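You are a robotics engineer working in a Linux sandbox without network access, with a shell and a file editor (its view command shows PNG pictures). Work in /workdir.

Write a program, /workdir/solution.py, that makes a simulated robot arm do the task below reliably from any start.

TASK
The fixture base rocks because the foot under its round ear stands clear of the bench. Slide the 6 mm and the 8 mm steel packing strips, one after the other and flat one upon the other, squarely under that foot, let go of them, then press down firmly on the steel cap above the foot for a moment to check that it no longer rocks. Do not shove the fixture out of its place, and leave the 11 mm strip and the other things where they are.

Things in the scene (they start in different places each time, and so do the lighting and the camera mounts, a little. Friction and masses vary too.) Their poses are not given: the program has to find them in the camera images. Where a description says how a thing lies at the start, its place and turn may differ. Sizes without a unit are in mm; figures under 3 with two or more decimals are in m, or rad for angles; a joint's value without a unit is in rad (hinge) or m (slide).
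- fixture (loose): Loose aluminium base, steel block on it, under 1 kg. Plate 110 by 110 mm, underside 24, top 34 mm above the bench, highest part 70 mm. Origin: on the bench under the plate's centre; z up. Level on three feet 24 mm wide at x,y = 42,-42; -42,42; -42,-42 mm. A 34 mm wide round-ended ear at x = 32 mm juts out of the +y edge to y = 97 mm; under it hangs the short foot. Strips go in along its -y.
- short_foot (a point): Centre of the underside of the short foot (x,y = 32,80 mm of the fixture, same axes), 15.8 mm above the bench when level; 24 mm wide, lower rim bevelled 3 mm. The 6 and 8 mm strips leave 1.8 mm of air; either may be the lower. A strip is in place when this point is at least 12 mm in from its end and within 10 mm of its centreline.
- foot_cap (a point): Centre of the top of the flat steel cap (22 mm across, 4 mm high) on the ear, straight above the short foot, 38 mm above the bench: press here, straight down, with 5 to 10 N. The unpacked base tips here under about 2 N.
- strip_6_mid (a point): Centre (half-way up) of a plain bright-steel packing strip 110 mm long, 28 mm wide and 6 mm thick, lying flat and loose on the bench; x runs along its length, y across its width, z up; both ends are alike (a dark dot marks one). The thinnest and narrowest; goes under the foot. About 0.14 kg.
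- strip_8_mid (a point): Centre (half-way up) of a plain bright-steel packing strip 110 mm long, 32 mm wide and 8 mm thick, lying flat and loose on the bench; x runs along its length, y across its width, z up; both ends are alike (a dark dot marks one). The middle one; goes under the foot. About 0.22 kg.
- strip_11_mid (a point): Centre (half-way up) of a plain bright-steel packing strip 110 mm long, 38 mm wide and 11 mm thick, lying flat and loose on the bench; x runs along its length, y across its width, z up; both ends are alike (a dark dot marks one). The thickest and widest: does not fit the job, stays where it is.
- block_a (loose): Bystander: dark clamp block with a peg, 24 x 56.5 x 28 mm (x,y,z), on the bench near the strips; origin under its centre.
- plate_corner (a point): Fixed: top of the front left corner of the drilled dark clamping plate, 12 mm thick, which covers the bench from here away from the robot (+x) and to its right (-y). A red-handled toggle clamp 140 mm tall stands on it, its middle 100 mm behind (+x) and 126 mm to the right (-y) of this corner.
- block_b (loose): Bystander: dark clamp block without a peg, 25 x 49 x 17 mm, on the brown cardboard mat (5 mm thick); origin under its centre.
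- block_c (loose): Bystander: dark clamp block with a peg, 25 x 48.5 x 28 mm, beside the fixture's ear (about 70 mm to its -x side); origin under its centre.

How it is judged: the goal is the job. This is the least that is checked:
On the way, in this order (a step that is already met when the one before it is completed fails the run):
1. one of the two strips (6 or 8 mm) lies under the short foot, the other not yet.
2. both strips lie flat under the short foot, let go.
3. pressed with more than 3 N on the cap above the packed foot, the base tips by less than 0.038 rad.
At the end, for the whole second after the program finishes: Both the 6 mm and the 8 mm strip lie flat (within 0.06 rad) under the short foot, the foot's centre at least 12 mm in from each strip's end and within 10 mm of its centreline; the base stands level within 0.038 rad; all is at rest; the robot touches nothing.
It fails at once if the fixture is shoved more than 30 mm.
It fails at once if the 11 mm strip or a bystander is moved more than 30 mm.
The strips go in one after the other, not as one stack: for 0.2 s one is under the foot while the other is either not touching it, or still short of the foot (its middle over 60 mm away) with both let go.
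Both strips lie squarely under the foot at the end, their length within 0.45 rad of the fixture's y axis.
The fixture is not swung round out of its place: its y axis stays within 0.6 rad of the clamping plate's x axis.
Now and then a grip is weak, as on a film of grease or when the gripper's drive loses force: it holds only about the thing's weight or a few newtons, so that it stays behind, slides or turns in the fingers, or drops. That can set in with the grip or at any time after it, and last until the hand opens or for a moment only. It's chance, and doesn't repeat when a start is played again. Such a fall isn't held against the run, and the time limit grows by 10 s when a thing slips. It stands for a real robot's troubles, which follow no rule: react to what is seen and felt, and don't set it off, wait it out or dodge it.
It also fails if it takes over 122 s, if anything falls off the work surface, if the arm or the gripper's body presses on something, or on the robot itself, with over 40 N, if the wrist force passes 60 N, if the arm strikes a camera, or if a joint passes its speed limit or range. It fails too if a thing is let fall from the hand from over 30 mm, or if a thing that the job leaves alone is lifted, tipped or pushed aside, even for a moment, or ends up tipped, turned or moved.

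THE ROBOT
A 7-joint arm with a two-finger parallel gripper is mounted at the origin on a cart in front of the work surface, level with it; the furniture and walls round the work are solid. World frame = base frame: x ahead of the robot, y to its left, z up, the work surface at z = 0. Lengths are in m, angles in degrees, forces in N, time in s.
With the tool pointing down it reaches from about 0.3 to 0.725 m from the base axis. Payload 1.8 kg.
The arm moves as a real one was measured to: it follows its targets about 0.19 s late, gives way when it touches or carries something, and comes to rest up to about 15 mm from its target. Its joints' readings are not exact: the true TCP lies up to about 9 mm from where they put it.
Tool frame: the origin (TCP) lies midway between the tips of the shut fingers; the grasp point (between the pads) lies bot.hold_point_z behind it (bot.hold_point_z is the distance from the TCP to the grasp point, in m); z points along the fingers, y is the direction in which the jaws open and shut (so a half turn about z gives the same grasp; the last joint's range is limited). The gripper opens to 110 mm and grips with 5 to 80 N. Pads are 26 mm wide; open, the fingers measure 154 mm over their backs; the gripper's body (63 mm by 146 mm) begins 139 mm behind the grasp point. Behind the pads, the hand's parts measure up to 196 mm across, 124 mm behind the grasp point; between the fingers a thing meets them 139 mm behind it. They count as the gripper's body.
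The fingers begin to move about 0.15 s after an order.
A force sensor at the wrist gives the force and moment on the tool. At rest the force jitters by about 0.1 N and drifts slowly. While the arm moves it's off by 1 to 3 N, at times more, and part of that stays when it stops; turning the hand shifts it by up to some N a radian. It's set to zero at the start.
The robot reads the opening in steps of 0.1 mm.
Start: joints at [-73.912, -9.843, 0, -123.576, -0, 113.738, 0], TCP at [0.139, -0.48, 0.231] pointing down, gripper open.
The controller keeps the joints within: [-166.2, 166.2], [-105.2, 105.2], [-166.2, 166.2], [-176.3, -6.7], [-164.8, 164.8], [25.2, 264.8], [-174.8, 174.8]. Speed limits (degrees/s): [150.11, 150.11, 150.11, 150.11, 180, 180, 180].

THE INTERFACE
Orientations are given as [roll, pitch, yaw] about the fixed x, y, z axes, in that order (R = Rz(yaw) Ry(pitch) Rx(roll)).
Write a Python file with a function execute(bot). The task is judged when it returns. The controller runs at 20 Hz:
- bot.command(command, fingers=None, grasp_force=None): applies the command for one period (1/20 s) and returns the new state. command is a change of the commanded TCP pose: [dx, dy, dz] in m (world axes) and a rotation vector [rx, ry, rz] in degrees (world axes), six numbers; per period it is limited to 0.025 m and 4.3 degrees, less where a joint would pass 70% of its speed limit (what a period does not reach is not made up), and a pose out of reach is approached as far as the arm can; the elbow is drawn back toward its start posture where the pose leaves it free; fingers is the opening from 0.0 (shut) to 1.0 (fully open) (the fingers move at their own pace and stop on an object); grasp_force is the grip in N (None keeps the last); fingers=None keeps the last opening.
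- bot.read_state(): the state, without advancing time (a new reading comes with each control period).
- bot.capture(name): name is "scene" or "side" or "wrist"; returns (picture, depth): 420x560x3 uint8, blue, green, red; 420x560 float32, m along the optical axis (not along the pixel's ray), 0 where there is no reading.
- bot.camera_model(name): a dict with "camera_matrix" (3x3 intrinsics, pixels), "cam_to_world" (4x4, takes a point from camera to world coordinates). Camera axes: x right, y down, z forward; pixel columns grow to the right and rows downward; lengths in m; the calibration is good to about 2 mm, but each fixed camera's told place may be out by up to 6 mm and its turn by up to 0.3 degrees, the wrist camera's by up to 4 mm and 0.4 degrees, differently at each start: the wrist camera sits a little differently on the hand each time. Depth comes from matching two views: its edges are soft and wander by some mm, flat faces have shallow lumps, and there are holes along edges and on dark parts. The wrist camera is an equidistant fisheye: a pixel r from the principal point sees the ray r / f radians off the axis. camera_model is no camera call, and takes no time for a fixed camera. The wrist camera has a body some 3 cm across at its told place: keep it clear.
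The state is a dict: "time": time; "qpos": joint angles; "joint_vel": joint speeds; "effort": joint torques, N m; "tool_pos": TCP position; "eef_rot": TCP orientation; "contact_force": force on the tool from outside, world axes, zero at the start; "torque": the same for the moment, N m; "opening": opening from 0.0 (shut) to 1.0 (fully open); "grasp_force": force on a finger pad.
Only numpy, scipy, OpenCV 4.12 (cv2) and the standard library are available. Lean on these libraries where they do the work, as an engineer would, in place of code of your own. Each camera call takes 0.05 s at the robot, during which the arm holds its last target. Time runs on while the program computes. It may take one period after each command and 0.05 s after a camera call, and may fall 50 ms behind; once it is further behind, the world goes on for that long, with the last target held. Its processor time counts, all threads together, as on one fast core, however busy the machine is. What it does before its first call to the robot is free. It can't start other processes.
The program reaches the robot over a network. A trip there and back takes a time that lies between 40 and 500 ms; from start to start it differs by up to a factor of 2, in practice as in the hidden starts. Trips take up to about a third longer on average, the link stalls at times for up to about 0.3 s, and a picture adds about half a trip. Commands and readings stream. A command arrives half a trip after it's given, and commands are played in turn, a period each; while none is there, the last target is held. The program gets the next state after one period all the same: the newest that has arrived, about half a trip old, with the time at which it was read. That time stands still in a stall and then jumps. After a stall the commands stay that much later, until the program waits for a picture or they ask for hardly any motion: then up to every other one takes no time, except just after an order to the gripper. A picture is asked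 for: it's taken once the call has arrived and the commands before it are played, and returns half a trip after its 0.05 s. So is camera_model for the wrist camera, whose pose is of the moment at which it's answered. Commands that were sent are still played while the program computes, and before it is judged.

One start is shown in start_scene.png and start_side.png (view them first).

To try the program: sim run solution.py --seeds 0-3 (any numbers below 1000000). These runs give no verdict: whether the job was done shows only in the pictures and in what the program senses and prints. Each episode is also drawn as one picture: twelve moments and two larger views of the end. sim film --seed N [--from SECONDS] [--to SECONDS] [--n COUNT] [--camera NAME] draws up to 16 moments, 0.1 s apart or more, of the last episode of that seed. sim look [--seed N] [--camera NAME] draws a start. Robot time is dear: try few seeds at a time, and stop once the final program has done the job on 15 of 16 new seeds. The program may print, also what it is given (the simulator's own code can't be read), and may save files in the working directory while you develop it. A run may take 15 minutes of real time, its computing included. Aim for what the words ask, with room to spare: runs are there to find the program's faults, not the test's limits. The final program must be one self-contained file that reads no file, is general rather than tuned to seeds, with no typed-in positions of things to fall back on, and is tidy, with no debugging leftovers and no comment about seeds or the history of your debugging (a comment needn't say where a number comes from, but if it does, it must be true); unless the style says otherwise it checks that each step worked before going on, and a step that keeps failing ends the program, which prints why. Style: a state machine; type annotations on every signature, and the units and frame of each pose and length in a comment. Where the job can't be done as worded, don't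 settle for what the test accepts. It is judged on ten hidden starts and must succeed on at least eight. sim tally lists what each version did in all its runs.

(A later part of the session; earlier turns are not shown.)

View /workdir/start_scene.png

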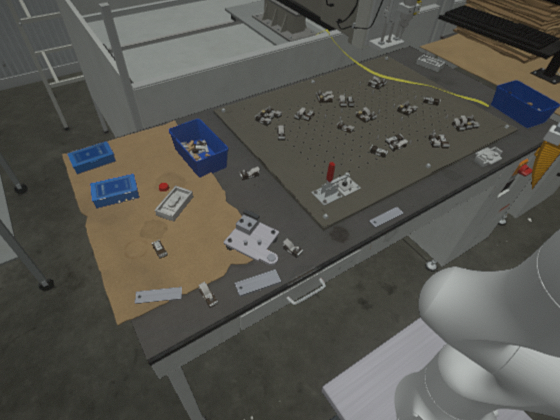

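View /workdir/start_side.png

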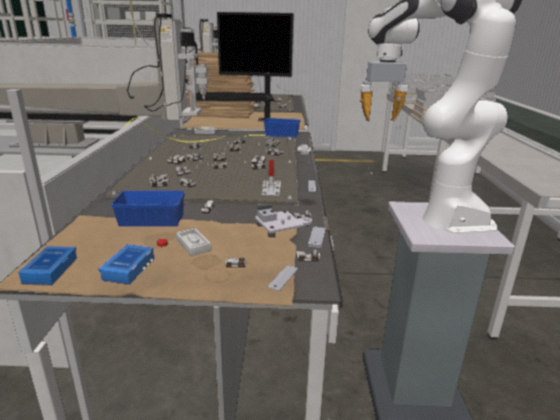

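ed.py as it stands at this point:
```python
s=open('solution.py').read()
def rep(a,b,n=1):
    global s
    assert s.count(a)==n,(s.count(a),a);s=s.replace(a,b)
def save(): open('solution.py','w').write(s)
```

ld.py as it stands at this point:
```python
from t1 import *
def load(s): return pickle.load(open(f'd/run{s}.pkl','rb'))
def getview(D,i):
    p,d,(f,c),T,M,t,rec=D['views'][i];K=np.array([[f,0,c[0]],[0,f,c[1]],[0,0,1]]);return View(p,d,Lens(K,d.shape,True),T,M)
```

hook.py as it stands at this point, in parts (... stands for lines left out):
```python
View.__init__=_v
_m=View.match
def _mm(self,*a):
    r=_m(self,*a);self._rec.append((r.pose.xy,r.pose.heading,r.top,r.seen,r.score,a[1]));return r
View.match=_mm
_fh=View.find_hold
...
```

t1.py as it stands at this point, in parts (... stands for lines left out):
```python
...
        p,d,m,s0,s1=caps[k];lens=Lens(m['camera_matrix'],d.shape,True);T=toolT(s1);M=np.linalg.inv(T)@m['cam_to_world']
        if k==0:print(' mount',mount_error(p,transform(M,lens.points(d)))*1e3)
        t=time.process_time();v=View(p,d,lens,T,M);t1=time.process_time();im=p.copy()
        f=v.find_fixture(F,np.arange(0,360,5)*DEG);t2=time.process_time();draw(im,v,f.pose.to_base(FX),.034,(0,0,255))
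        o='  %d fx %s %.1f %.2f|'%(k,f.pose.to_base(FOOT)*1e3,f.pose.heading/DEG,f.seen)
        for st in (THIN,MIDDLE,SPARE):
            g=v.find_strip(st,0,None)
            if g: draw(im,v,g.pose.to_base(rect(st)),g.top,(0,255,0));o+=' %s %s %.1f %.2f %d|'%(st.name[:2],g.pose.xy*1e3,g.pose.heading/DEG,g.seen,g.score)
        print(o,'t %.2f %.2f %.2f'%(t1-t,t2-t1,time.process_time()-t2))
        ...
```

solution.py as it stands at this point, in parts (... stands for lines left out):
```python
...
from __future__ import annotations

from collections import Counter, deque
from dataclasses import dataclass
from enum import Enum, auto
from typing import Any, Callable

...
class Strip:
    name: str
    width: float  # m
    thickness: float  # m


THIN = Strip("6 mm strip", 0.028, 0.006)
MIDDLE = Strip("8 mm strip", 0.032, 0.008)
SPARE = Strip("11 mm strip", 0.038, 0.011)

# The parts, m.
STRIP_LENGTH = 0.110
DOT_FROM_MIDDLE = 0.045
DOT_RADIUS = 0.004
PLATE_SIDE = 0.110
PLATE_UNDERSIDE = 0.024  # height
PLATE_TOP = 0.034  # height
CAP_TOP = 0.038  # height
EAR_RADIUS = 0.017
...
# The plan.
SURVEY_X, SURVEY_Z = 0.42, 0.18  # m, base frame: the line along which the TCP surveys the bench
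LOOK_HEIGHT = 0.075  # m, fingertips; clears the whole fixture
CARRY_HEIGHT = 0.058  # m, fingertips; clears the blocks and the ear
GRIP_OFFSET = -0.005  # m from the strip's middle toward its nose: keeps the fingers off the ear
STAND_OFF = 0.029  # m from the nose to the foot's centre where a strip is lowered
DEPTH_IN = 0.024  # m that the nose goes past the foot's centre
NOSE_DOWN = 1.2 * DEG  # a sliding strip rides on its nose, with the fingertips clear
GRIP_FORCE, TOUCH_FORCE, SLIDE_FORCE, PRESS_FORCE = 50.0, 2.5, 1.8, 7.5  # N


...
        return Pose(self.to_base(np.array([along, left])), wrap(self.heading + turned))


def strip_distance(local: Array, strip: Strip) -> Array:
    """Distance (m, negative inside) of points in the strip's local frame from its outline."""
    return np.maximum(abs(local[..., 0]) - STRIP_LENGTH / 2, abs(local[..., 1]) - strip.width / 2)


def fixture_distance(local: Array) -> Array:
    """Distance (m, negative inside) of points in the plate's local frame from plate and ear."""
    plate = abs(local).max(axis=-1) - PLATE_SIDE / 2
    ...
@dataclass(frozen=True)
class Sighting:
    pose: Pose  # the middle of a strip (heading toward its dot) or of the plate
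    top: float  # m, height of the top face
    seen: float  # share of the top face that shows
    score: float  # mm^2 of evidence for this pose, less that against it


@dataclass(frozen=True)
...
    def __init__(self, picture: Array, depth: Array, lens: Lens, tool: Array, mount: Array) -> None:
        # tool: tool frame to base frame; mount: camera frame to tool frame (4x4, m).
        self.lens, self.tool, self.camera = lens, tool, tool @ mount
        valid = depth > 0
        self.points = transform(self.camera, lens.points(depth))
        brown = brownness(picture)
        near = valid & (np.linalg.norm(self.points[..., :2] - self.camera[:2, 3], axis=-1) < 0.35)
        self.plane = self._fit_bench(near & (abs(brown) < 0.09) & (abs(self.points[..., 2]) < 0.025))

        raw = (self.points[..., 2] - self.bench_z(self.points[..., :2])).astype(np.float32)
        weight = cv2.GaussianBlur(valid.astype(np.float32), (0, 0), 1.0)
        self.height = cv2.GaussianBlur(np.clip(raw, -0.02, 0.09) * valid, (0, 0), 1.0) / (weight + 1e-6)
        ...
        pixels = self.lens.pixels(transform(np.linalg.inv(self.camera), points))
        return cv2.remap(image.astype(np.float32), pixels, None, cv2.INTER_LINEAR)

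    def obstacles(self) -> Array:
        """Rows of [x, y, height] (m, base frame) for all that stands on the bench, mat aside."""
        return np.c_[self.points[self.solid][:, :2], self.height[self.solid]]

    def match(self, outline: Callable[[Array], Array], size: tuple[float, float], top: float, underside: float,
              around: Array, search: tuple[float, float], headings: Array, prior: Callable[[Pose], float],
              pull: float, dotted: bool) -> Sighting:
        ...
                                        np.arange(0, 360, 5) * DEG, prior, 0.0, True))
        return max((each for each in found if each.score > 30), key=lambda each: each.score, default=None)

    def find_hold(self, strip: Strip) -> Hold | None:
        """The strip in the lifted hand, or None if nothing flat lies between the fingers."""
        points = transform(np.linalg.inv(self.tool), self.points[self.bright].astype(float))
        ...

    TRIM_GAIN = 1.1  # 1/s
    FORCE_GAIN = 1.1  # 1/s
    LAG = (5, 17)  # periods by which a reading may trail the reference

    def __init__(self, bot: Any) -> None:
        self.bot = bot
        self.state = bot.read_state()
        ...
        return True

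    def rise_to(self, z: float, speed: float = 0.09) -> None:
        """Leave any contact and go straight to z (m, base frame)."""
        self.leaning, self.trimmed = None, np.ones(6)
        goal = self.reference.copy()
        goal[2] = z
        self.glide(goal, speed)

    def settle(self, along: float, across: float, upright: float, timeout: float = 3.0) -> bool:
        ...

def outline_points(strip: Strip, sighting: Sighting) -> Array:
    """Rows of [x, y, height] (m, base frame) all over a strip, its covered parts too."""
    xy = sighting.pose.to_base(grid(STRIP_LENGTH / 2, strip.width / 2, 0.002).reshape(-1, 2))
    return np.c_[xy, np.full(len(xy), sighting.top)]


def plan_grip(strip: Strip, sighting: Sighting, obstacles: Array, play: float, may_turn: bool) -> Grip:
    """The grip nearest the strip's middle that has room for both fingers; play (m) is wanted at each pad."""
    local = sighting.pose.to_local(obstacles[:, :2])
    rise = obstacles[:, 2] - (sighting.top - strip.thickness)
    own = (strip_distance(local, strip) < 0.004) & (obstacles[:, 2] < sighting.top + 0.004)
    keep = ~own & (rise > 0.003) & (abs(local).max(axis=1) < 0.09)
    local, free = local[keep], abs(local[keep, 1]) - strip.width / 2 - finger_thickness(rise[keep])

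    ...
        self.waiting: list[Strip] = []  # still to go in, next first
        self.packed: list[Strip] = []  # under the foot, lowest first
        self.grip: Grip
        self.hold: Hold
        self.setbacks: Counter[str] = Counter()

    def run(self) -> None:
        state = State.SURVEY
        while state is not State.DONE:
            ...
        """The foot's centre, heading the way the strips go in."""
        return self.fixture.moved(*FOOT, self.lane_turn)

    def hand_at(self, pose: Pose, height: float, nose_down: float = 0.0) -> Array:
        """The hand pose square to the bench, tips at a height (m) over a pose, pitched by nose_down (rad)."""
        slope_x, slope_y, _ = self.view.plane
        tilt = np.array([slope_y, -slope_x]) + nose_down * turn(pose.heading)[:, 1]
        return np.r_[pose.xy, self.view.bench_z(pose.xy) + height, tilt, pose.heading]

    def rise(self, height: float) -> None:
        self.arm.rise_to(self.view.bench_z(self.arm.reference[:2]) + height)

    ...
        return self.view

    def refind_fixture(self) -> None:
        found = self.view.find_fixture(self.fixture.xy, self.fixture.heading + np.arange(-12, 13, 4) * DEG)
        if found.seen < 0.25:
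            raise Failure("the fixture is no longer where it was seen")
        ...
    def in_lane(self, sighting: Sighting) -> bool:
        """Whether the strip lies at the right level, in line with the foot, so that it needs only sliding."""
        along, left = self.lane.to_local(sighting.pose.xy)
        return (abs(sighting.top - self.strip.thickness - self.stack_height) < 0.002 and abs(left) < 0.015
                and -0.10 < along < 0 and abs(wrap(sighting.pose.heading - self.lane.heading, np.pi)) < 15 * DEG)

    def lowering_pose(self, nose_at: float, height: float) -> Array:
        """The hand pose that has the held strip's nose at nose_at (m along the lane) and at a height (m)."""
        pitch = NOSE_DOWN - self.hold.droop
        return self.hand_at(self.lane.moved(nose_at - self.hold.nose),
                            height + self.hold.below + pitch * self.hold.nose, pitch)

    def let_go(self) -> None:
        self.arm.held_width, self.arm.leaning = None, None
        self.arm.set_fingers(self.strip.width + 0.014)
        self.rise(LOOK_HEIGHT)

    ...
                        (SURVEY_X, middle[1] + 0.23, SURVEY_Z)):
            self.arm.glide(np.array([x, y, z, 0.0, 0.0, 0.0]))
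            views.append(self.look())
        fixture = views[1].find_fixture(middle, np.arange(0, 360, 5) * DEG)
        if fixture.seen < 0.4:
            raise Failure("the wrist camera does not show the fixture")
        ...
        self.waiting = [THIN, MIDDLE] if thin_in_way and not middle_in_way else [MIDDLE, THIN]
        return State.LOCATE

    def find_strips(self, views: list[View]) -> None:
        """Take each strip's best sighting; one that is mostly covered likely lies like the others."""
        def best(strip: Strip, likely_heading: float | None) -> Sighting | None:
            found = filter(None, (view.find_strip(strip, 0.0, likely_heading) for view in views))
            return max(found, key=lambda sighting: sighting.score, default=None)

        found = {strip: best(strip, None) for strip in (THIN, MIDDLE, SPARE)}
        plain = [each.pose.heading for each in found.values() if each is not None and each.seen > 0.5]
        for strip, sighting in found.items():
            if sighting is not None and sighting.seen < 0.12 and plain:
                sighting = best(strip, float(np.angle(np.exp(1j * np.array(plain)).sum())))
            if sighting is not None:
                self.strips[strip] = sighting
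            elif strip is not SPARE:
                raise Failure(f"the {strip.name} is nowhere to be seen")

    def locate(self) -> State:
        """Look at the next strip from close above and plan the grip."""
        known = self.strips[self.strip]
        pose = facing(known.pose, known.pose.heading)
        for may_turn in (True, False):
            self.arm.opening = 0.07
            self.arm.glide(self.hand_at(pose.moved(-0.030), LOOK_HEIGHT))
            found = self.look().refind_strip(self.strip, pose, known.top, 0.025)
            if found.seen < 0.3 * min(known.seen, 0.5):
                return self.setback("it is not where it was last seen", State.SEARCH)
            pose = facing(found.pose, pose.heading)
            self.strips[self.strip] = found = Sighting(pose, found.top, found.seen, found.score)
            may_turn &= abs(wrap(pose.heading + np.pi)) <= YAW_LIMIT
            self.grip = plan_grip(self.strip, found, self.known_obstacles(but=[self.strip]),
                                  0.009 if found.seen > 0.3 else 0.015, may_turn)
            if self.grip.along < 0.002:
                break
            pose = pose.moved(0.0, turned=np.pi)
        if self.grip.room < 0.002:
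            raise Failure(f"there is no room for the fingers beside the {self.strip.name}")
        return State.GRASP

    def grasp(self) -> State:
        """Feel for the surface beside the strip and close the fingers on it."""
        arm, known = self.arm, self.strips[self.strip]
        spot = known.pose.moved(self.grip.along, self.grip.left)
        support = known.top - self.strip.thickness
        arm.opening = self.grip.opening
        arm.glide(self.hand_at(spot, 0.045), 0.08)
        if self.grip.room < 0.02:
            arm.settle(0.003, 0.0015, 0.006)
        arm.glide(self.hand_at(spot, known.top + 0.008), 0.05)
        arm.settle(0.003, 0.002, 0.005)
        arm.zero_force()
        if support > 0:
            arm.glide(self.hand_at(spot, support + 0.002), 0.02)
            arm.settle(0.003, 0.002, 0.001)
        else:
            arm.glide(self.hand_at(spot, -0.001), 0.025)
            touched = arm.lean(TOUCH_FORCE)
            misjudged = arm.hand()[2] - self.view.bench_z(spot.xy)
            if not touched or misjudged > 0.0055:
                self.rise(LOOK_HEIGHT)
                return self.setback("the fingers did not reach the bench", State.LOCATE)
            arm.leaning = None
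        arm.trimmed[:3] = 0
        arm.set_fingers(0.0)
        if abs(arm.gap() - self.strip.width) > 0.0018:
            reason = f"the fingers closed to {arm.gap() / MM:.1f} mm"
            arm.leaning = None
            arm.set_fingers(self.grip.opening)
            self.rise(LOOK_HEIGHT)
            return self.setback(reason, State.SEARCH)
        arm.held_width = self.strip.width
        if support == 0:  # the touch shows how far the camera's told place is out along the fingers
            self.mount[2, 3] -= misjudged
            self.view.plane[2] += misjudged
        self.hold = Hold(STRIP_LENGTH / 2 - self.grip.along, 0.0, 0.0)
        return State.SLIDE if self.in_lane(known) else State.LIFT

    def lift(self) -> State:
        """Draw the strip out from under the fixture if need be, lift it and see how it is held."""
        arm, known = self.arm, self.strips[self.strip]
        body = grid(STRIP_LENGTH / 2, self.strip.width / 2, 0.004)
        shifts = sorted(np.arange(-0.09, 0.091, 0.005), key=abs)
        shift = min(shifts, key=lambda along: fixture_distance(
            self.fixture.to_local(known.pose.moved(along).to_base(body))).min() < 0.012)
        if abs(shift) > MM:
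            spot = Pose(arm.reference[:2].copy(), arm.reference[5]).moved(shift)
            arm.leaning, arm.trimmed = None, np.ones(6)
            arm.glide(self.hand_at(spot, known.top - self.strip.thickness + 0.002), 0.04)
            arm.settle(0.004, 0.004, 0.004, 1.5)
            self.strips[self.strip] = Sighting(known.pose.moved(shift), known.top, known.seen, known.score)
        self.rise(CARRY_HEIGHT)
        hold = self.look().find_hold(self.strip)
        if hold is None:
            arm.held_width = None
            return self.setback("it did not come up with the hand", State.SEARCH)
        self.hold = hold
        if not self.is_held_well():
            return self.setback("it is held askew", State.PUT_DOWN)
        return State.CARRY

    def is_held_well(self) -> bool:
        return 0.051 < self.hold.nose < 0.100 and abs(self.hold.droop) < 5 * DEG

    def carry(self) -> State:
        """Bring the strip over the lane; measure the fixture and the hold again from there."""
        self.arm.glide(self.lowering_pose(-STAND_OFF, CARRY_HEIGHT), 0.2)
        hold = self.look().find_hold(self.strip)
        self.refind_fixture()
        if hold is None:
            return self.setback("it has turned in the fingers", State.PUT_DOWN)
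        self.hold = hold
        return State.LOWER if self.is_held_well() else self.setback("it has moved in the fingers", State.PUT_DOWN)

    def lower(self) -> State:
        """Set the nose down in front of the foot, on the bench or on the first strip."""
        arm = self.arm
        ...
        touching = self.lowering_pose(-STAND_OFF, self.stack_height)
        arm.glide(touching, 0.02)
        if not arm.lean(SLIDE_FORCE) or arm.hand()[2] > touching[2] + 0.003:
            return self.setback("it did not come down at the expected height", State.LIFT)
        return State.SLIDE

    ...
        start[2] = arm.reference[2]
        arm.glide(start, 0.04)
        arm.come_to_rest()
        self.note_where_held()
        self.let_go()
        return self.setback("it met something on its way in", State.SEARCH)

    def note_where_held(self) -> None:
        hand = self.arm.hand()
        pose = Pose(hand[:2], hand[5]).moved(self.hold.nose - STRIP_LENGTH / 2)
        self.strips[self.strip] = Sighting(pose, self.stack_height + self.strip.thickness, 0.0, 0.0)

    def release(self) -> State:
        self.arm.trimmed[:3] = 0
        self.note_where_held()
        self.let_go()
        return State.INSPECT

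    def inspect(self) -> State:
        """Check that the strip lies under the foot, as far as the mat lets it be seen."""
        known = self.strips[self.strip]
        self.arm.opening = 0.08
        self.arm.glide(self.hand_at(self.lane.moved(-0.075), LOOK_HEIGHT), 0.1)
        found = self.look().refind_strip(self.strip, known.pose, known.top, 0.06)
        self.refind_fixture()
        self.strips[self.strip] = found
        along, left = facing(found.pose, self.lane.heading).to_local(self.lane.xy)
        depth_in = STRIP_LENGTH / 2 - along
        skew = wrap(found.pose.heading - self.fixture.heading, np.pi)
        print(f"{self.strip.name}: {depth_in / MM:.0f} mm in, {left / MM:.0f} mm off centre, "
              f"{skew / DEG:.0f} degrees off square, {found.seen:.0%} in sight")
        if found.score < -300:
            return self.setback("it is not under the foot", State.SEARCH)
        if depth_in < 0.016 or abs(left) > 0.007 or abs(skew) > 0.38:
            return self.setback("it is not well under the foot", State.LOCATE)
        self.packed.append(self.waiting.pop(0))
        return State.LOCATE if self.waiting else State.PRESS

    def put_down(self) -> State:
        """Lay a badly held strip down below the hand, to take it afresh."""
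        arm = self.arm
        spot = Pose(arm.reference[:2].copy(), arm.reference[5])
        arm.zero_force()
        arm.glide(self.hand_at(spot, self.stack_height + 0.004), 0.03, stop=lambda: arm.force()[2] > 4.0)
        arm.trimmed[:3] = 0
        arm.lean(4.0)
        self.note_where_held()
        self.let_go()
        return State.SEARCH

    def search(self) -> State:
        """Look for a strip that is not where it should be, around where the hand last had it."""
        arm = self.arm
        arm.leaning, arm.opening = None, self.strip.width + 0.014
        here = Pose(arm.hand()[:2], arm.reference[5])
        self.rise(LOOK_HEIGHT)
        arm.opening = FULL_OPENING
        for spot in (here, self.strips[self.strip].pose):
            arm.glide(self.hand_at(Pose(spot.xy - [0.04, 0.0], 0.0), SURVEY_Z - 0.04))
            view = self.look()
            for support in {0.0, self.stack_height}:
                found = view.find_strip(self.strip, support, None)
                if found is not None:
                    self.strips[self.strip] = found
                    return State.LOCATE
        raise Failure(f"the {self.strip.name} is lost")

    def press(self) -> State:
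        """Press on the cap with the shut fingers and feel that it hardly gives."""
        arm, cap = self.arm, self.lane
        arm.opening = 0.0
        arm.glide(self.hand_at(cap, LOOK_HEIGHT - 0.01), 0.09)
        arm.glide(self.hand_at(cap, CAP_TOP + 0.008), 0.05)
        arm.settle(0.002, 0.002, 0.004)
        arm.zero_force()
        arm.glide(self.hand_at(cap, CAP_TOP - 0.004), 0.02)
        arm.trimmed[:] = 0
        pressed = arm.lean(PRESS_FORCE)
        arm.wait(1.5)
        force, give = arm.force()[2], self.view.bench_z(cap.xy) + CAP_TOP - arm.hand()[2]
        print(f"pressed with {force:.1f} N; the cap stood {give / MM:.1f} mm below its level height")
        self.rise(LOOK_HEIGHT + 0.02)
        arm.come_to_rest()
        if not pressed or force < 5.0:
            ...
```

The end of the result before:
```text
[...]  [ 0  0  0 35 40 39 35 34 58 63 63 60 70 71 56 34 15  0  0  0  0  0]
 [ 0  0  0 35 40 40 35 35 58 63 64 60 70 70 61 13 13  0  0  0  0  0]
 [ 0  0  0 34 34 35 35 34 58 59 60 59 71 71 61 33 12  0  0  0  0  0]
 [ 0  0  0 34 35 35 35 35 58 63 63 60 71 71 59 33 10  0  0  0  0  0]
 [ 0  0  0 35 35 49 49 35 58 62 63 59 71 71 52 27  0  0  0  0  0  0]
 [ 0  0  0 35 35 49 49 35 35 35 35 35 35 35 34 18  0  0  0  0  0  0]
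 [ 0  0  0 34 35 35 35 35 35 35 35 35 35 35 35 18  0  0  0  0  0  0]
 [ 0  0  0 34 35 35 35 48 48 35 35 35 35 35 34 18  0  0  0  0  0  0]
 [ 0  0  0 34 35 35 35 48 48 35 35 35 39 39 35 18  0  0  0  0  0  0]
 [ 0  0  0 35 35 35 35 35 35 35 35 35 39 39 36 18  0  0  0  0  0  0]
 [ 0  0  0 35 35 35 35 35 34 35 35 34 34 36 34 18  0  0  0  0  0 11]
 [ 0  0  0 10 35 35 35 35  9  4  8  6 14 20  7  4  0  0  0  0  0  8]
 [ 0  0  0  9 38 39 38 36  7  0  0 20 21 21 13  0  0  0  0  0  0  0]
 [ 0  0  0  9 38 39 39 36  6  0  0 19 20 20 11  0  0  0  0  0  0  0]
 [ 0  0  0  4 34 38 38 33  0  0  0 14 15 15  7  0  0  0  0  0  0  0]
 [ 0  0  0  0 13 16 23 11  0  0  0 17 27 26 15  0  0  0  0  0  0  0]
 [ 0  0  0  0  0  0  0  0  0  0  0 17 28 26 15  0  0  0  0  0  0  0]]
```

```bash
cd /workdir; python3 - <<'E'
from ed import *
import ed,re
def between(a,b,new):
    i=ed.s.index(a);j=ed.s.index(b,i);ed.s=ed.s[:i]+new+ed.s[j:]
rep("CARRY_HEIGHT = 0.058  # m, fingertips; clears the blocks and the ear","CARRY_HEIGHT = 0.064  # m, fingertips; clears the blocks, the ear and the plate's pegs")
rep("from dataclasses import dataclass\n","from dataclasses import dataclass, replace\n")
rep("""    top: float  # m, height of the top face
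    seen: float  # share of the top face that shows
    score: float  # mm^2 of evidence for this pose, less that against it
""","""    top: float  # m, height of the top face's middle
    slope: tuple[float, float] = (0.0, 0.0)  # rise of the top face per unit of base x and y
    seen: float = 0.0  # share of the top face that shows
    score: float = 0.0  # mm^2 of evidence for this pose, less that against it

    def top_at(self, xy: Array) -> Array:
        \"\"\"Height (m) of the top face's plane over points (m, base frame).\"\"\"
        return self.top + (xy - self.pose.xy) @ np.array(self.slope)
""")
between("    def match(self","    def find_hold(self",'''    def match(self, outline: Callable[[Array], Array], size: tuple[float, float], thickness: float,
              guess: Sighting, search: tuple[float, float], turns: Array, prior: Callable[[Pose], float],
              pull: float, dotted: bool) -> Sighting:
        """Fit the bright top face of a flat part, which may be partly covered, in the plane of a guess.

        outline gives the distance (m) from the face's edge in its local frame, size its half extents (m).
        It is sought within search (m; along, across) of the guess, turned from it by each of turns.
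        Bright pixels in the plane count for a pose, most along its edges; lower surfaces count against
        it; whatever is higher could hide the face and counts for nothing. prior is a cost in mm^2,
        and pull the cost of each mm^2 of squared distance from the guess.
        """
        above = self.height - guess.top_at(self.points[..., :2])
        level = (above > -thickness / 2) & (above < 0.0025)
        face = self.bright & level
        dot = self.grey & level & ~self.bright & grow(face, 4) & (above > -0.0015)
        lower = np.clip(-(above + 0.0002) / 0.0008, 0, 1) * (self.known & ~(self.grey & level))
        radius = np.hypot(size[0] + search[0], size[1] + search[1]) + 0.004
        plan = guess.pose.xy + grid(radius, radius)
        evidence = self.sample(np.dstack([face, lower, dot]),
                               np.dstack([plan, self.bench_z(plan) + guess.top_at(plan)]))

        local = grid(size[0] + 0.004, size[1] + 0.004)
        distance = outline(local)
        inside = np.clip(0.5 - distance / MM, 0, 1)
        rim = -np.clip(distance / MM, -1, 1) * np.clip(3 - abs(distance) / MM, 0, 1)
        spot = np.linalg.norm(local - [DOT_FROM_MIDDLE, 0], axis=-1) < DOT_RADIUS
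        kernel = np.stack([inside + rim, -0.6 * inside, 3.0 * spot * dotted]).astype(np.float32)
        margin = np.round(np.array(search) / MM).astype(int)
        shape = np.array(inside.shape) + 2 * margin
        padded = [fft.next_fast_len(int(length), real=True) for length in shape]
        spectrum = fft.rfft2(kernel, padded).conj()
        straying = pull * (grid(*search) ** 2).sum(axis=-1) / MM ** 2

        def best_at(heading: float) -> Sighting:
            rotation = turn(-heading)  # acts on (column, row) pairs
            shift = (len(evidence) - 1) / 2 - rotation @ (shape[::-1] - 1) / 2
            patch = cv2.warpAffine(evidence, np.c_[rotation, shift], (int(shape[1]), int(shape[0])),
                                   flags=cv2.INTER_LINEAR | cv2.WARP_INVERSE_MAP)
            scores = fft.irfft2((fft.rfft2(patch.transpose(2, 0, 1), padded) * spectrum).sum(axis=0), padded)
            scores = scores[:straying.shape[0], :straying.shape[1]] - straying
            row, column = np.unravel_index(scores.argmax(), scores.shape)
            pose = Pose(guess.pose.xy, heading).moved(*(np.array([row, column]) - margin) * MM)
            shown = patch[row:row + inside.shape[0], column:column + inside.shape[1], 0]
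            return Sighting(pose, float(guess.top_at(pose.xy)), guess.slope,
                            float((shown * inside).sum() / inside.sum()), float(scores[row, column]) - prior(pose))

        coarse = max(map(best_at, guess.pose.heading + turns), key=lambda found: found.score)
        return max(map(best_at, coarse.pose.heading + np.arange(-2.5, 2.6, 0.5) * DEG), key=lambda found: found.score)

    def find_fixture(self, guess: Pose, turns: Array) -> Sighting:
        """The plate's centre, near a guess at it; its heading is the way the strips go in."""
        return self.match(fixture_distance, (EAR_RADIUS - FOOT[0], PLATE_SIDE / 2), PLATE_THICKNESS,
                          Sighting(guess, PLATE_TOP), (0.03, 0.03), turns, lambda pose: 0.0, 0.0, False)

    def refind_strip(self, strip: Strip, expected: Sighting, slack: float) -> Sighting:
        """A strip within slack (m) along its length of where it is expected; unseen, the nearest hiding place."""
        def prior(pose: Pose) -> float:
            return (wrap(pose.heading - expected.pose.heading, np.pi) / (5 * DEG)) ** 2

        turns = np.arange(-20, 21, 4) * DEG
        return self.match(strip.distance, strip.half_size, strip.thickness, expected, (slack, 0.022),
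                          np.r_[turns, turns + np.pi], prior, 0.05, True)

    def _strip_through(self, strip: Strip, face: Sighting, likely_heading: float | None) -> Sighting:
        """The best-fitting strip, at any heading, whose top face takes in this bit of face."""
        def prior(pose: Pose) -> float:
            return 0.0 if likely_heading is None else (wrap(pose.heading - likely_heading) / (15 * DEG)) ** 2

        return self.match(strip.distance, strip.half_size, strip.thickness, face, strip.half_size,
                          np.arange(0, 360, 5) * DEG, prior, 0.0, True)

    def find_strip(self, strip: Strip, likely_heading: float | None) -> Sighting | None:
        """A strip anywhere in reach that lies flat on the bench, however little of it shows."""
        tall = grow(self.solid & (self.height > SPARE.thickness + 0.006), 10)
        faces = self.bright & (abs(self.height - strip.thickness) < 0.0025) & ~tall & self.in_reach()
        level = [blob for blob in blobs(faces, 10)
                 if abs(np.percentile(self.height[blob], 60) - strip.thickness) < 0.001]
        found = (self._strip_through(strip, Sighting(Pose(self.middle(blob), 0.0), strip.thickness), likely_heading)
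                 for blob in level[:2])
        return max((each for each in found if each.score > 30), key=lambda each: each.score, default=None)

    def find_fallen_strip(self, strip: Strip, near: Array, others: Array) -> Sighting | None:
        """A strip that lies on or leans against something near a point (m, base frame); others masks the rest."""
        faces = (self.bright & ~others & (self.height > 0.004) & (self.height < 0.06)
                 & (np.linalg.norm(self.points[..., :2] - near, axis=-1) < 0.15))
        found = []
        for blob in blobs(cv2.erode(faces.astype(np.uint8), np.ones((3, 3), np.uint8)), 400)[:3]:
            middle, heights = self.middle(blob), self.height[blob]
            design = np.c_[self.points[blob][:, :2] - middle, np.ones(len(heights))]
            inliers = np.ones(len(heights), bool)
            for share in (80, 70, 60, 60, 60):
                plane = np.linalg.lstsq(design[inliers], heights[inliers], rcond=None)[0]
                misfit = abs(heights - design @ plane)
                inliers = misfit <= np.percentile(misfit, share)
            face = Sighting(Pose(middle, 0.0), float(plane[2]), (float(plane[0]), float(plane[1])))
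            if min(cv2.minAreaRect(design[inliers, :2].astype(np.float32))[1]) < strip.width + 0.004:
                found.append(self._strip_through(strip, face, None))
        return max((each for each in found if each.score > 900), key=lambda each: each.score, default=None)

    def hiding_place(self, strip: Strip, heading: float) -> Sighting | None:
        """Where a strip that shows nowhere must be: under the part of the mat that stands higher than it."""
        raised = blobs(self.mat & (self.height > strip.thickness + 0.001) & self.in_reach(), 500)
        if not raised:
            return None
        return self.refind_strip(strip, Sighting(Pose(self.middle(raised[0]), heading), strip.thickness), 0.03)

''')
rep('''    def obstacles(self) -> Array:''','''    def in_reach(self) -> Array:
        radius = np.linalg.norm(self.points[..., :2], axis=-1)
        return (radius > REACH[0]) & (radius < REACH[1])

    def middle(self, mask: Array) -> Array:
        """Plan-view mean (m, base frame) of the masked pixels."""
        return self.points[mask][:, :2].mean(axis=0).astype(float)

    def obstacles(self) -> Array:''')
rep("""        raw = (self.points""","""        raw = (self.points""")
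rep("""        valid = depth > 0
        self.points = transform(self.camera, lens.points(depth))
""","""        valid = depth > 0
        holes_filled = np.where(valid, depth, cv2.dilate(depth, np.ones((5, 5), np.uint8)))
        self.points = transform(self.camera, lens.points(holes_filled))
""")
rep("PLATE_UNDERSIDE = 0.024  # height\n","PLATE_THICKNESS = 0.010\n")
between("def strip_distance(","def fixture_distance","")
rep("""    thickness: float  # m

""","""    thickness: float  # m

    @property
    def half_size(self) -> tuple[float, float]:
        return STRIP_LENGTH / 2, self.width / 2

    def distance(self, local: Array) -> Array:
        \"\"\"Distance (m, negative inside) of points in the strip's local frame from its outline.\"\"\"
        return (abs(local) - self.half_size).max(axis=-1)

""")
rep("""        \"\"\"Leave any contact and go straight to z (m, base frame).\"\"\"
        self.leaning, self.trimmed = None, np.ones(6)
        goal = self.reference.copy()
        goal[2] = z
""","""        \"\"\"Leave any contact and go straight up to z (m, base frame).\"\"\"
        self.leaning, self.trimmed = None, np.ones(6)
        self.trim[:2] -= self.REVERSAL * self.reference[:2] / np.linalg.norm(self.reference[:2])
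        goal = self.reference.copy()
        goal[2] = z
""")
rep("""    LAG = (5, 17)  # periods by which a reading may trail the reference
""","""    LAG = (5, 17)  # periods by which a reading may trail the reference
    REVERSAL = 0.003  # m that the joints' friction throws the TCP outward when it starts to rise
""")
rep("""grid(STRIP_LENGTH / 2, strip.width / 2, 0.002).reshape(-1, 2))
    return np.c_[xy, np.full(len(xy), sighting.top)]""","""grid(*strip.half_size, 0.002).reshape(-1, 2))
    return np.c_[xy, sighting.top_at(xy)]""")
rep("""    rise = obstacles[:, 2] - (sighting.top - strip.thickness)
    own = (strip_distance(local, strip) < 0.004) & (obstacles[:, 2] < sighting.top + 0.004)
""","""    rise = obstacles[:, 2] - sighting.top_at(obstacles[:, :2]) + strip.thickness
    own = (strip.distance(local) < 0.004) & (rise < strip.thickness + 0.004)
""")
rep("self.view.find_fixture(self.fixture.xy, self.fixture.heading + np.arange(-12, 13, 4) * DEG)","self.view.find_fixture(self.fixture, np.arange(-12, 13, 4) * DEG)")
rep("views[1].find_fixture(middle, np","views[1].find_fixture(Pose(middle, 0.0), np")
rep("""        return (abs(sighting.top - self.strip.thickness - self.stack_height) < 0.002 and abs(left) < 0.015
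                and -0.10 < along < 0 and abs(wrap(sighting.pose.heading - self.lane.heading, np.pi)) < 15 * DEG)
""","""        level = (abs(sighting.top - self.strip.thickness - self.stack_height) < 0.002
                 and np.hypot(*sighting.slope) < 1.5 * DEG)
        return (level and abs(left) < 0.010 and -0.09 < along < 0
                and abs(wrap(sighting.pose.heading - self.lane.heading)) < 15 * DEG)
""")
between("    def hand_at(self","    def rise(self",'''    def hand_at(self, pose: Pose, height: float, slope: Array | tuple[float, float] = (0.0, 0.0)) -> Array:
        """The hand pose with its tips at a height (m) over a pose, square to a plane of this slope on the bench."""
        slope_x, slope_y = self.view.plane[:2] + slope
        return np.r_[pose.xy, self.view.bench_z(pose.xy) + height, slope_y, -slope_x, pose.heading]

''')
rep("""        return self.hand_at(self.lane.moved(nose_at - self.hold.nose),
                            height + self.hold.below + pitch * self.hold.nose, pitch)""","""        return self.hand_at(self.lane.moved(nose_at - self.hold.nose), height + self.hold.below
                            + pitch * self.hold.nose, -pitch * turn(self.lane.heading)[:, 0])""")
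between("    def find_strips(self","    def is_held_well",'''    def find_strips(self, views: list[View]) -> None:
        """Take each strip's best sighting; one that is mostly covered likely lies like the others."""
        def best(strip: Strip, likely_heading: float | None) -> Sighting | None:
            found = filter(None, (view.find_strip(strip, likely_heading) for view in views))
            return max(found, key=lambda sighting: sighting.score, default=None)

        found = {strip: best(strip, None) for strip in (THIN, MIDDLE, SPARE)}
        plain = [each.pose.heading for each in found.values() if each is not None and each.seen > 0.3]
        if not plain:
            raise Failure("no strip is in plain sight")
        usual_heading = float(np.angle(np.exp(1j * np.array(plain)).sum()))
        for strip, sighting in found.items():
            if sighting is not None and sighting.seen < 0.12:
                sighting = best(strip, usual_heading)
            if sighting is None and strip is not SPARE:
                sighting = views[1].hiding_place(strip, usual_heading)
                if sighting is None:
                    raise Failure(f"the {strip.name} is nowhere to be seen")
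            if sighting is not None:
                self.strips[strip] = sighting

    def locate(self) -> State:
        """Look at the next strip from close above and plan the grip."""
        known = self.strips[self.strip]
        pose = facing(known.pose, known.pose.heading)
        for may_turn in (True, False):
            self.arm.opening = 0.07
            self.arm.glide(self.hand_at(pose.moved(-0.030), LOOK_HEIGHT + known.top - self.strip.thickness))
            found = self.look().refind_strip(self.strip, replace(known, pose=pose), 0.025)
            if found.seen < 0.3 * min(known.seen, 0.5) or found.score < -300:
                return self.setback("it is not where it was last seen", State.SEARCH)
            pose = facing(found.pose, pose.heading)
            self.strips[self.strip] = known = replace(found, pose=pose)
            play = float(np.interp(found.seen, [0.0, 0.05, 0.4], [0.030, 0.016, 0.009]))
            self.grip = plan_grip(self.strip, known, self.known_obstacles(but=[self.strip]), play,
                                  may_turn and abs(wrap(pose.heading + np.pi)) <= YAW_LIMIT)
            if self.grip.along < 0.002:
                break
            pose = pose.moved(0.0, turned=np.pi)
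        if self.grip.room < 0.002:
            raise Failure(f"there is no room for the fingers beside the {self.strip.name}")
        return State.GRASP

    def grasp(self) -> State:
        """Bring the fingertips level with the strip's underside, by feel if that is the bench, and close them."""
        arm, known = self.arm, self.strips[self.strip]
        spot = known.pose.moved(self.grip.along, self.grip.left)
        underside = float(known.top_at(spot.xy)) - self.strip.thickness
        on_bench = underside < 0.0015 and np.hypot(*known.slope) < 1.5 * DEG
        arm.opening = self.grip.opening
        arm.glide(self.hand_at(spot, underside + 0.045, known.slope), 0.08)
        if self.grip.room < 0.02:
            arm.settle(0.003, 0.0015, 0.006)
        arm.glide(self.hand_at(spot, underside + 0.015, known.slope), 0.05)
        arm.settle(0.003, 0.002, 0.005)
        arm.zero_force()
        if on_bench:
            arm.glide(self.hand_at(spot, -0.002), 0.025)
            touched = arm.lean(TOUCH_FORCE)
            misjudged = arm.hand()[2] - self.view.bench_z(spot.xy)
            if not touched or misjudged > (0.003 if self.has_felt_bench else 0.0055):
                self.rise(LOOK_HEIGHT)
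                return self.setback("the fingers did not reach the bench", State.LOCATE)
            arm.leaning = None
        else:
            arm.glide(self.hand_at(spot, underside + 0.0015, known.slope), 0.012)
            arm.settle(0.003, 0.002, 0.0008)
        arm.trimmed[:3] = 0
        arm.set_fingers(0.0)
        gap, squeeze = arm.gap(), arm.state["grasp_force"]
        if abs(gap - self.strip.width) > 0.0018 or squeeze < GRIP_FORCE / 3:
            arm.set_fingers(self.grip.opening)
            self.rise(LOOK_HEIGHT + underside)
            return self.setback(f"the fingers closed to {gap / MM:.1f} mm with {squeeze:.0f} N", State.LOCATE)
        arm.held_width = self.strip.width
        if on_bench:  # the touch shows how far the camera's told place is out along the fingers
            self.mount[2, 3] -= misjudged
            self.view.plane[2] += misjudged
            self.has_felt_bench = True
        self.hold = Hold(STRIP_LENGTH / 2 - self.grip.along, 0.0, 0.0)
        return State.SLIDE if known.seen > 0.2 and self.in_lane(known) else State.LIFT

    def lift(self) -> State:
        """Draw the strip out from under the fixture if need be, lift it and see how it is held."""
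        arm, known = self.arm, self.strips[self.strip]
        body = grid(*self.strip.half_size, 0.004)
        margin = 0.010 if known.seen > 0.02 else 0.030
        shift = min(sorted(np.arange(-0.09, 0.091, 0.005), key=abs), key=lambda along: fixture_distance(
            self.fixture.to_local(known.pose.moved(along).to_base(body))).min() < margin)
        if abs(shift) > MM:
            goal = arm.reference.copy()
            goal[:2] += shift * turn(goal[5])[:, 0]
            goal[2] = arm.hand()[2] + 0.002
            arm.trimmed = np.ones(6)
            arm.glide(goal, 0.04)
            arm.settle(0.004, 0.004, 0.004, 1.5)
        self.pickup = Pose(arm.hand()[:2], arm.reference[5])
        self.note_where_held(known.top - self.strip.thickness)
        self.rise(CARRY_HEIGHT)
        hold = self.look().find_hold(self.strip)
        if hold is None:
            return self.setback("it hangs askew in the fingers", State.PUT_DOWN)
        self.hold = hold
        if not 0.051 < hold.nose < 0.100 or abs(hold.droop) > MOST_DROOP:
            return self.setback("it is not held as planned", State.PUT_DOWN)
        return State.CARRY

''')
between("    def is_held_well","    def lower(self",'''    def carry(self) -> State:
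        """Bring the strip over the lane; measure the fixture and the hold again from there."""
        self.arm.glide(self.lowering_pose(-STAND_OFF, CARRY_HEIGHT), 0.2)
        hold = self.look().find_hold(self.strip)
        self.refind_fixture()
        if hold is None or hold.nose < 0.048 or abs(hold.droop) > MOST_DROOP:
            return self.setback("it has moved in the fingers", State.PUT_DOWN)
        self.hold = hold
        return State.LOWER

''')
rep("""            return self.setback("it did not come down at the expected height", State.LIFT)""","""            self.rise(CARRY_HEIGHT)
            return self.setback("it did not come down at the expected height", State.CARRY)""")
between("    def note_where_held","    def release(","")
rep("""    def let_go(self) -> None:
        self.arm.held_width, self.arm.leaning = None, None
""","""    def note_where_held(self, support: float) -> None:
        \"\"\"Record the strip as lying below the hand, flat on something of this height (m).\"\"\"
        hand = self.arm.hand()
        pose = Pose(hand[:2], hand[5]).moved(self.hold.nose - STRIP_LENGTH / 2)
        self.strips[self.strip] = Sighting(pose, support + self.strip.thickness)

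    def let_go(self, support: float) -> None:
        \"\"\"Leave the strip on something of this height (m) and lift the hand clear.\"\"\"
        self.note_where_held(support)
        self.arm.held_width, self.arm.leaning = None, None
        self.arm.trimmed[:3] = 0
""")
rep("""        self.note_where_held()
        self.let_go()
        return self.setback("it met""","""        self.let_go(self.stack_height)
        return self.setback("it met""")
rep("""        self.arm.trimmed[:3] = 0
        self.note_where_held()
        self.let_go()
        return State.INSPECT""","""        self.let_go(self.stack_height)
        return State.INSPECT""")
between("    def inspect(self","    def press(self",'''    def inspect(self) -> State:
        """Check that the strip lies under the foot, as far as the mat lets it be seen."""
        self.arm.opening = 0.08
        self.arm.glide(self.hand_at(self.lane.moved(-0.075), LOOK_HEIGHT), 0.1)
        found = self.look().refind_strip(self.strip, self.strips[self.strip], 0.06)
        self.refind_fixture()
        if found.score < -300:
            return self.setback("it is not under the foot", State.SEARCH)
        self.strips[self.strip] = found = replace(found, pose=facing(found.pose, self.lane.heading))
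        along, left = found.pose.to_local(self.lane.xy)
        depth_in = STRIP_LENGTH / 2 - along
        skew = wrap(found.pose.heading - self.fixture.heading)
        print(f"{self.strip.name}: {depth_in / MM:.0f} mm in, {abs(left) / MM:.0f} mm off centre, "
              f"{abs(skew) / DEG:.0f} degrees off square, {found.seen:.0%} in sight")
        if depth_in < 0.016 or abs(left) > 0.007 or abs(skew) > 0.38:
            return self.setback("it is not well under the foot", State.LOCATE)
        self.packed.append(self.waiting.pop(0))
        return State.LOCATE if self.waiting else State.PRESS

    def put_down(self) -> State:
        """Lay a badly held strip back where it was lifted, to take it afresh."""
        arm = self.arm
        support = self.strips[self.strip].top - self.strip.thickness
        if np.linalg.norm(arm.reference[:2] - self.pickup.xy) > 0.02:
            self.rise(CARRY_HEIGHT + 0.04)
            arm.glide(self.hand_at(self.pickup, CARRY_HEIGHT + 0.04), 0.2)
        arm.glide(self.hand_at(self.pickup, support + 0.02), 0.05)
        arm.settle(0.004, 0.004, 0.008, 1.5)
        arm.zero_force()
        arm.glide(self.hand_at(self.pickup, support), 0.025)
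        arm.lean(TOUCH_FORCE)
        self.let_go(support)
        return State.LOCATE

    def search(self) -> State:
        """Look for a strip that is not where it should be, around where the hand last had it."""
        arm, strip = self.arm, self.strip
        here = Pose(arm.hand()[:2], arm.hand()[5])
        arm.reference[[0, 1, 5]] = arm.hand()[[0, 1, 5]]
        self.rise(LOOK_HEIGHT + 0.02)
        arm.opening = FULL_OPENING
        arm.glide(self.hand_at(Pose(here.xy - [0.04, 0.0], 0.0), SURVEY_Z - 0.05))
        view = self.look()
        found = view.find_strip(strip, None)
        if found is None or found.seen < 0.8:
            fallen = view.find_fallen_strip(strip, here.xy, self.other_things())
            found = max(filter(None, (found, fallen)), key=lambda each: each.score, default=None)
        if found is None:
            found = view.refind_strip(strip, Sighting(here, strip.thickness), 0.05)
            if found.score < -300:
                raise Failure(f"the {strip.name} is lost")
        self.strips[strip] = found
        return State.LOCATE

    def other_things(self) -> Array:
        """Mask of the latest view's pixels that show the fixture or another strip."""
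        xy, height = self.view.points[..., :2], self.view.height
        mask = (fixture_distance(self.fixture.to_local(xy)) < 0.010) & (height > PLATE_TOP - PLATE_THICKNESS)
        for strip, sighting in self.strips.items():
            if strip is not self.strip:
                mask |= (strip.distance(sighting.pose.to_local(xy)) < 0.010) & (abs(height - sighting.top) < 0.001)
        return mask

''')
rep("""        self.hold: Hold
""","""        self.hold: Hold
        self.pickup: Pose  # the TCP where the held strip was lifted
        self.has_felt_bench = False
""")
rep("GRIP_FORCE, TOUCH","MOST_DROOP = 5 * DEG  # of a held strip, that pitching the hand makes up for\nGRIP_FORCE, TOUCH")
save()
E
sed -i 's/rec.append((r.pose.xy,r.pose.heading,r.top,r.seen,r.score,a\[1\]))/rec.append((r.pose.xy,r.pose.heading,r.top,r.seen,r.score,a[1]))/' hook.py
sed -i 's/v.find_fixture(F,/v.find_fixture(Pose(F,0),/; s/v.find_strip(st,0,None)/v.find_strip(st,None)/' t1.py
OMP_NUM_THREADS=1 python3 t1.py | cut -c1-170
python3 - <<'E'
from ld import *
for s in (0,1,21,148,151):
    D=load(s)
    for i in range(3):
        v=getview(D,i);print(s,i,[(st.name[:2],g and (int(g.score),round(g.seen,2))) for st in (THIN,MIDDLE,SPARE) for g in [v.find_strip(st,None)]])
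    g=getview(D,1).hiding_place(THIN,1.57);print(g)
E
```

```text
2 [637.7  53.1]
 mount [-2.8  0.1  0. ]
  0 fx [579.1  76.9] -6.5 0.52| 6  [553.5 164.5] 106.5 0.16 633| 8  [462.5 278.6] 56.0 0.97 3820| 11 [ 428.8 -231.4] 100.5 0.98 4589| t 0.05 0.28 0.44
  1 fx [588.5  82.4] -6.0 0.40| 6  [564.4 166.6] 105.5 0.15 611| 8  [474.3 281.5] 56.0 0.96 3864| 11 [ 438.6 -225.5] 100.5 0.57 2652| t 0.05 0.22 0.34
  2 fx [588.4  81.4] -6.0 0.40| 6  [563.5 165.5] 106.5 0.13 597| 8  [473.1 280.6] 55.5 0.96 3894| 11 [ 438.9 -226.4] 101.0 0.15 749| t 0.03 0.20 0.41
5 [635.4  66.5]
 mount [2.8 0.4 0. ]
  0 fx [580.7  89.8] -3.5 0.51| 6  [444.8 302.1] 102.5 0.96 3360| 8  [ 441.3 -212.2] 89.0 0.97 3915| 11 [477.2 157.9] 72.5 0.97 4555| t 0.04 0.21 0.39
  1 fx [585.4  92.5] 0.0 0.35| 6  [456.2 304.7] 102.5 0.96 3425| 8  [ 451.4 -209.2] 89.0 0.74 2956| 11 [489.2 160.9] 73.0 0.97 4604| t 0.03 0.19 0.42
  2 fx [586.1  92.8] -1.5 0.36| 6  [455.6 304. ] 102.5 0.93 3284| 8  [ 451.5 -210. ] 90.0 0.31 1290| 11 [488.4 159.9] 73.0 0.96 4582| t 0.03 0.26 0.46
9 [658.   26.9]
 mount [0.3 1.2 0. ]
  0 fx [599.3  41.3] 2.5 0.28| 6  [511.2 230.4] 113.5 0.17 659| 8  [ 432.9 -308.2] 99.0 0.96 3860| 11 [425.7 368.5] 112.0 0.38 1762| t 0.04 0.20 0.45
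  1 fx [605.   46.1] 7.5 0.23| 6  [524.2 234.5] 114.0 0.17 717| 11 [438.5 374.9] 110.0 0.97 4573| t 0.04 0.20 0.35
  2 fx [605.6  45.1] 6.5 0.23| 6  [523.  233.3] 114.0 0.17 713| 11 [437.4 373.1] 110.0 0.97 4580| t 0.04 0.25 0.51
16 [602.   48.4]
 mount [-2.3 -1.2  0. ]
  0 fx [534.6  47.2] 16.5 0.66| 6  [ 436.  -209.9] 95.5 0.96 3424| 8  [503.  138.8] 94.5 0.15 666| 11 [489.2 371.2] 95.5 0.27 1280| t 0.04 0.25 0.40
  1 fx [546.5  53.3] 16.0 0.58| 6  [ 446.3 -206.6] 95.0 0.75 2668| 8  [515.3 140.9] 96.5 0.16 725| 11 [501.4 375.6] 96.0 0.98 4628| t 0.03 0.24 0.46
  2 fx [545.8  51.5] 16.5 0.59| 6  [ 445.8 -206.9] 94.0 0.33 1236| 8  [514.2 139.4] 94.0 0.14 659| 11 [500.8 374.5] 96.0 0.97 4603| t 0.03 0.17 0.42
21 [673.9  55.1]
 mount [ 1.2 -0.3  0. ]
  0 fx [611.4  70.1] 7.5 0.24| 6  [495.9 271.6] 90.0 0.63 2255| 8  [521.1  93.3] 83.5 0.34 1375| 11 [ 437.8 -268.5] 76.5 0.98 4608| t 0.03 0.20 0.50
  1 fx [619.4  74.5] 10.5 0.08| 6  [508.6 276.3] 90.0 0.64 2394| 8  [533.9  97.2] 82.5 0.27 1069| 11 [ 448.5 -264.7] 75.0 0.15 788| t 0.03 0.19 0.31
  2 fx [620.1  74.9] 9.0 0.08| 6  [507.5 275.3] 90.0 0.63 2382| 8  [532.3  97. ] -96.5 0.26 1051| 11 [524.8  99.1] -90.0 0.21 776| t 0.04 0.19 0.53
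33 [686.    9.3]
 mount [ 4.  -0.4  0. ]
  0 fx [635.   36.3] 0.0 0.07| 6  [495.6 229.9] -12.5 0.11 379| 8  [ 434.5 -255.5] 90.0 0.96 3851| 11 [475.1 366.7] -99.0 0.32 1478| t 0.03 0.25 0.34
  1 fx [727.  -43.7] 129.5 0.03| 6  [545.9 180.8] 90.0 0.06 303| 8  [ 443.6 -250.2] 90.0 0.36 1453| 11 [486.5 372.9] 79.5 0.97 4521| t 0.03 0.20 0.35
  2 fx [729.1 -43.4] 131.0 0.03| 6  [545.5 179.5] 90.0 0.06 298| 11 [485.1 370.8] 80.0 0.98 4609| t 0.04 0.23 0.47
35 [525.2  85.5]
 mount [-2.2  0.1  0. ]
  0 fx [456.9  91.1] 18.5 0.65| 6  [ 439.6 -258.7] -93.5 0.06 287| 8  [425.  313.8] 67.0 0.93 3704| 11 [ 434.1 -254.7] 86.5 0.97 4538| t 0.03 0.21 0.58
  1 fx [468.8  98.1] 17.5 0.69| 6  [522.1 191. ] 85.0 0.07 274| 8  [439.2 317.8] 67.0 0.96 3858| 11 [ 445.4 -249.6] 85.5 0.38 1787| t 0.04 0.30 0.45
  2 fx [469.4  96.2] 17.5 0.68| 6  [522.2 189.3] 85.5 0.05 216| 8  [438.4 316.4] 67.0 0.61 2476| 11 [452.3 323.5] -2.5 0.33 780| t 0.04 0.20 0.62
26 [603.3  43.2]
 mount [-3.4 -1.4  0. ]
  0 fx [544.8  69.7] -9.0 0.62| 6  [510.5 308.6] -113.0 0.81 2765| 8  [ 434.7 -293. ] 84.5 0.97 3872| 11 [511.  169.8] 98.0 0.68 3182| t 0.04 0.25 0.52
  1 fx [553.6  74.4] -9.0 0.59| 6  [522.1 312.1] 67.5 0.90 3197| 8  [ 442.1 -289.3] -97.5 0.03 133| 11 [521.4 171.8] 98.0 0.68 3225| t 0.04 0.24 0.52
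  2 fx [554.2  72.8] -8.5 0.58| 6  [521.6 311.2] 67.0 0.90 3229| 11 [521.3 170.1] 97.5 0.66 3174| t 0.04 0.32 0.47
4 [533.   80.2]
 mount [ 0.9 -0.5  0. ]
  0 fx [474.3  93.1] 6.0 0.66| 6  [479.2 269.2] 86.0 0.90 3127| 8  [550.4 352.3] 81.5 0.46 1778| 11 [ 433.1 -219.8] 81.0 0.95 4417| t 0.03 0.20 0.42
  1 fx [481.1  98.7] 5.0 0.68| 6  [493.  273.8] 87.0 0.87 3103| 8  [564.  358.4] 81.5 0.98 3974| 11 [ 445.1 -215.4] 80.0 0.69 3223| t 0.03 0.20 0.47
  2 fx [481.2  97.7] 5.0 0.68| 6  [492.1 271.4] 87.5 0.87 3092| 8  [563.3 356.4] 81.5 0.98 3996| 11 [ 444.3 -216.3] 80.0 0.23 1170| t 0.04 0.25 0.48
15 [516.1 108.4]
 mount [ 0.2 -4.3  0. ]
  0 fx [452.1 117.7] 13.5 0.64| 6  [452.5 339.5] 114.0 0.66 2271| 8  [ 430.9 -203.9] 106.0 0.96 3840| 11 [549.1 278.9] 114.5 0.99 4524| t 0.04 0.23 0.38
  1 fx [461.3 123.4] 13.0 0.68| 6  [464.1 344.8] 113.0 0.97 3439| 8  [ 441.8 -198.7] 105.5 0.81 3196| 11 [560.8 282.4] 114.5 0.99 4645| t 0.04 0.24 0.40
  2 fx [461.5 122.5] 13.0 0.68| 6  [463.5 344.3] 113.0 0.97 3473| 8  [ 442.  -200.4] 106.0 0.41 1674| 11 [560.5 281.4] 114.5 0.99 4681| t 0.04 0.23 0.63
17 [613.  27.]
 mount [ 2.3 -1.   0. ]
  0 fx [550.9  21. ] 17.5 0.60| 6  [ 419.8 -174. ] 93.5 0.94 3346| 8  [510.1 283.8] 67.0 0.97 3855| 11 [423.  177.9] 90.0 0.96 4458| t 0.03 0.23 0.45
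  1 fx [560.5  27.2] 17.5 0.54| 6  [ 430.  -169.4] 93.5 0.94 3324| 8  [520.8 288.3] 67.0 0.97 3941| 11 [433.7 183.7] 90.0 0.96 4562| t 0.04 0.35 0.46
  2 fx [560.5  26.3] 18.5 0.54| 6  [ 429.9 -170.5] 93.0 0.66 2412| 8  [520.2 287.4] 67.0 0.96 3945| 11 [432.5 182.2] 90.0 0.97 4629| t 0.03 0.20 0.49
29 [618.7  34.2]
 mount [-2.1 -0.3  0. ]
  0 fx [543.7  41.1] 16.5 0.64| 6  [558.3 299.4] 105.5 0.91 3150| 8  [429.9 340.1] -78.5 0.67 2568| 11 [ 434.  -214.4] 84.5 0.96 4409| t 0.03 0.22 0.47
  1 fx [557.9  47.5] 17.5 0.54| 6  [572.4 304.3] 104.5 0.98 3525| 8  [444.  345.8] 101.5 0.96 3860| 11 [ 445.4 -208.7] 84.5 0.70 3210| t 0.04 0.25 0.36
  2 fx [556.3  45.9] 17.5 0.55| 6  [571.4 302.9] 105.0 0.98 3550| 8  [443.8 344.4] 102.0 0.97 3883| 11 [ 445.2 -210.7] 83.5 0.24 1196| t 0.03 0.22 0.49
0 0 [('6 ', (3258, 0.94)), ('8 ', (3803, 0.96)), ('11', (4564, 0.99))]
0 1 [('6 ', (3412, 0.96)), ('8 ', (995, 0.24)), ('11', (4653, 0.99))]
0 2 [('6 ', (3307, 0.94)), ('8 ', None), ('11', (4647, 0.98))]
Sighting(pose=Pose(xy=array([0.5, 0.2]), heading=np.float64(1.3954670748005675)), top=0.006, slope=(0.0, 0.0), seen=0.005459076938053417, score=np.float64(26.460529327392596))
1 0 [('6 ', (723, 0.18)), ('8 ', (1325, 0.33)), ('11', (4532, 0.97))]
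1 1 [('6 ', (701, 0.17)), ('8 ', (3848, 0.96)), ('11', (4550, 0.97))]
1 2 [('6 ', (722, 0.18)), ('8 ', (3873, 0.96)), ('11', (741, 0.15))]
Sighting(pose=Pose(xy=array([0.6, 0.2]), heading=np.float64(1.6485398163397456)), top=0.006, slope=(0.0, 0.0), seen=0.15426479272740262, score=np.float64(496.66303466796876))
21 0 [('6 ', (1857, 0.54)), ('8 ', (1402, 0.35)), ('11', (4516, 0.96))]
21 1 [('6 ', (2218, 0.61)), ('8 ', (1223, 0.31)), ('11', (4462, 0.96))]
21 2 [('6 ', (2390, 0.64)), ('8 ', (1065, 0.26)), ('11', (851, 0.21))]
Sighting(pose=Pose(xy=array([0.5, 0.1]), heading=np.float64(1.535093414960114)), top=0.006, slope=(0.0, 0.0), seen=0.16737424147202573, score=np.float64(507.57985595703127))
148 0 [('6 ', (1249, 0.34)), ('8 ', (2067, 0.53)), ('11', (4574, 0.97))]
148 1 [('6 ', (1595, 0.43)), ('8 ', (3913, 0.97)), ('11', (4506, 0.96))]
148 2 [('6 ', (1753, 0.48)), ('8 ', (3926, 0.97)), ('11', None)]
Sighting(pose=Pose(xy=array([0.6, 0.2]), heading=np.float64(-1.9642917352885174)), top=0.006, slope=(0.0, 0.0), seen=0.11356247496736471, score=np.float64(308.16812133789057))
151 0 [('6 ', (1634, 0.48)), ('8 ', (3896, 0.97)), ('11', (920, 0.27))]
151 1 [('6 ', (1722, 0.49)), ('8 ', (2470, 0.62)), ('11', (4221, 0.93))]
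151 2 [('6 ', (1833, 0.53)), ('8 ', None), ('11', (4555, 0.97))]
Sighting(pose=Pose(xy=array([0.5, 0.2]), heading=np.float64(-1.257433388230813)), top=0.006, slope=(0.0, 0.0), seen=0.3393524521862056, score=np.float64(893.9551611328125))
```

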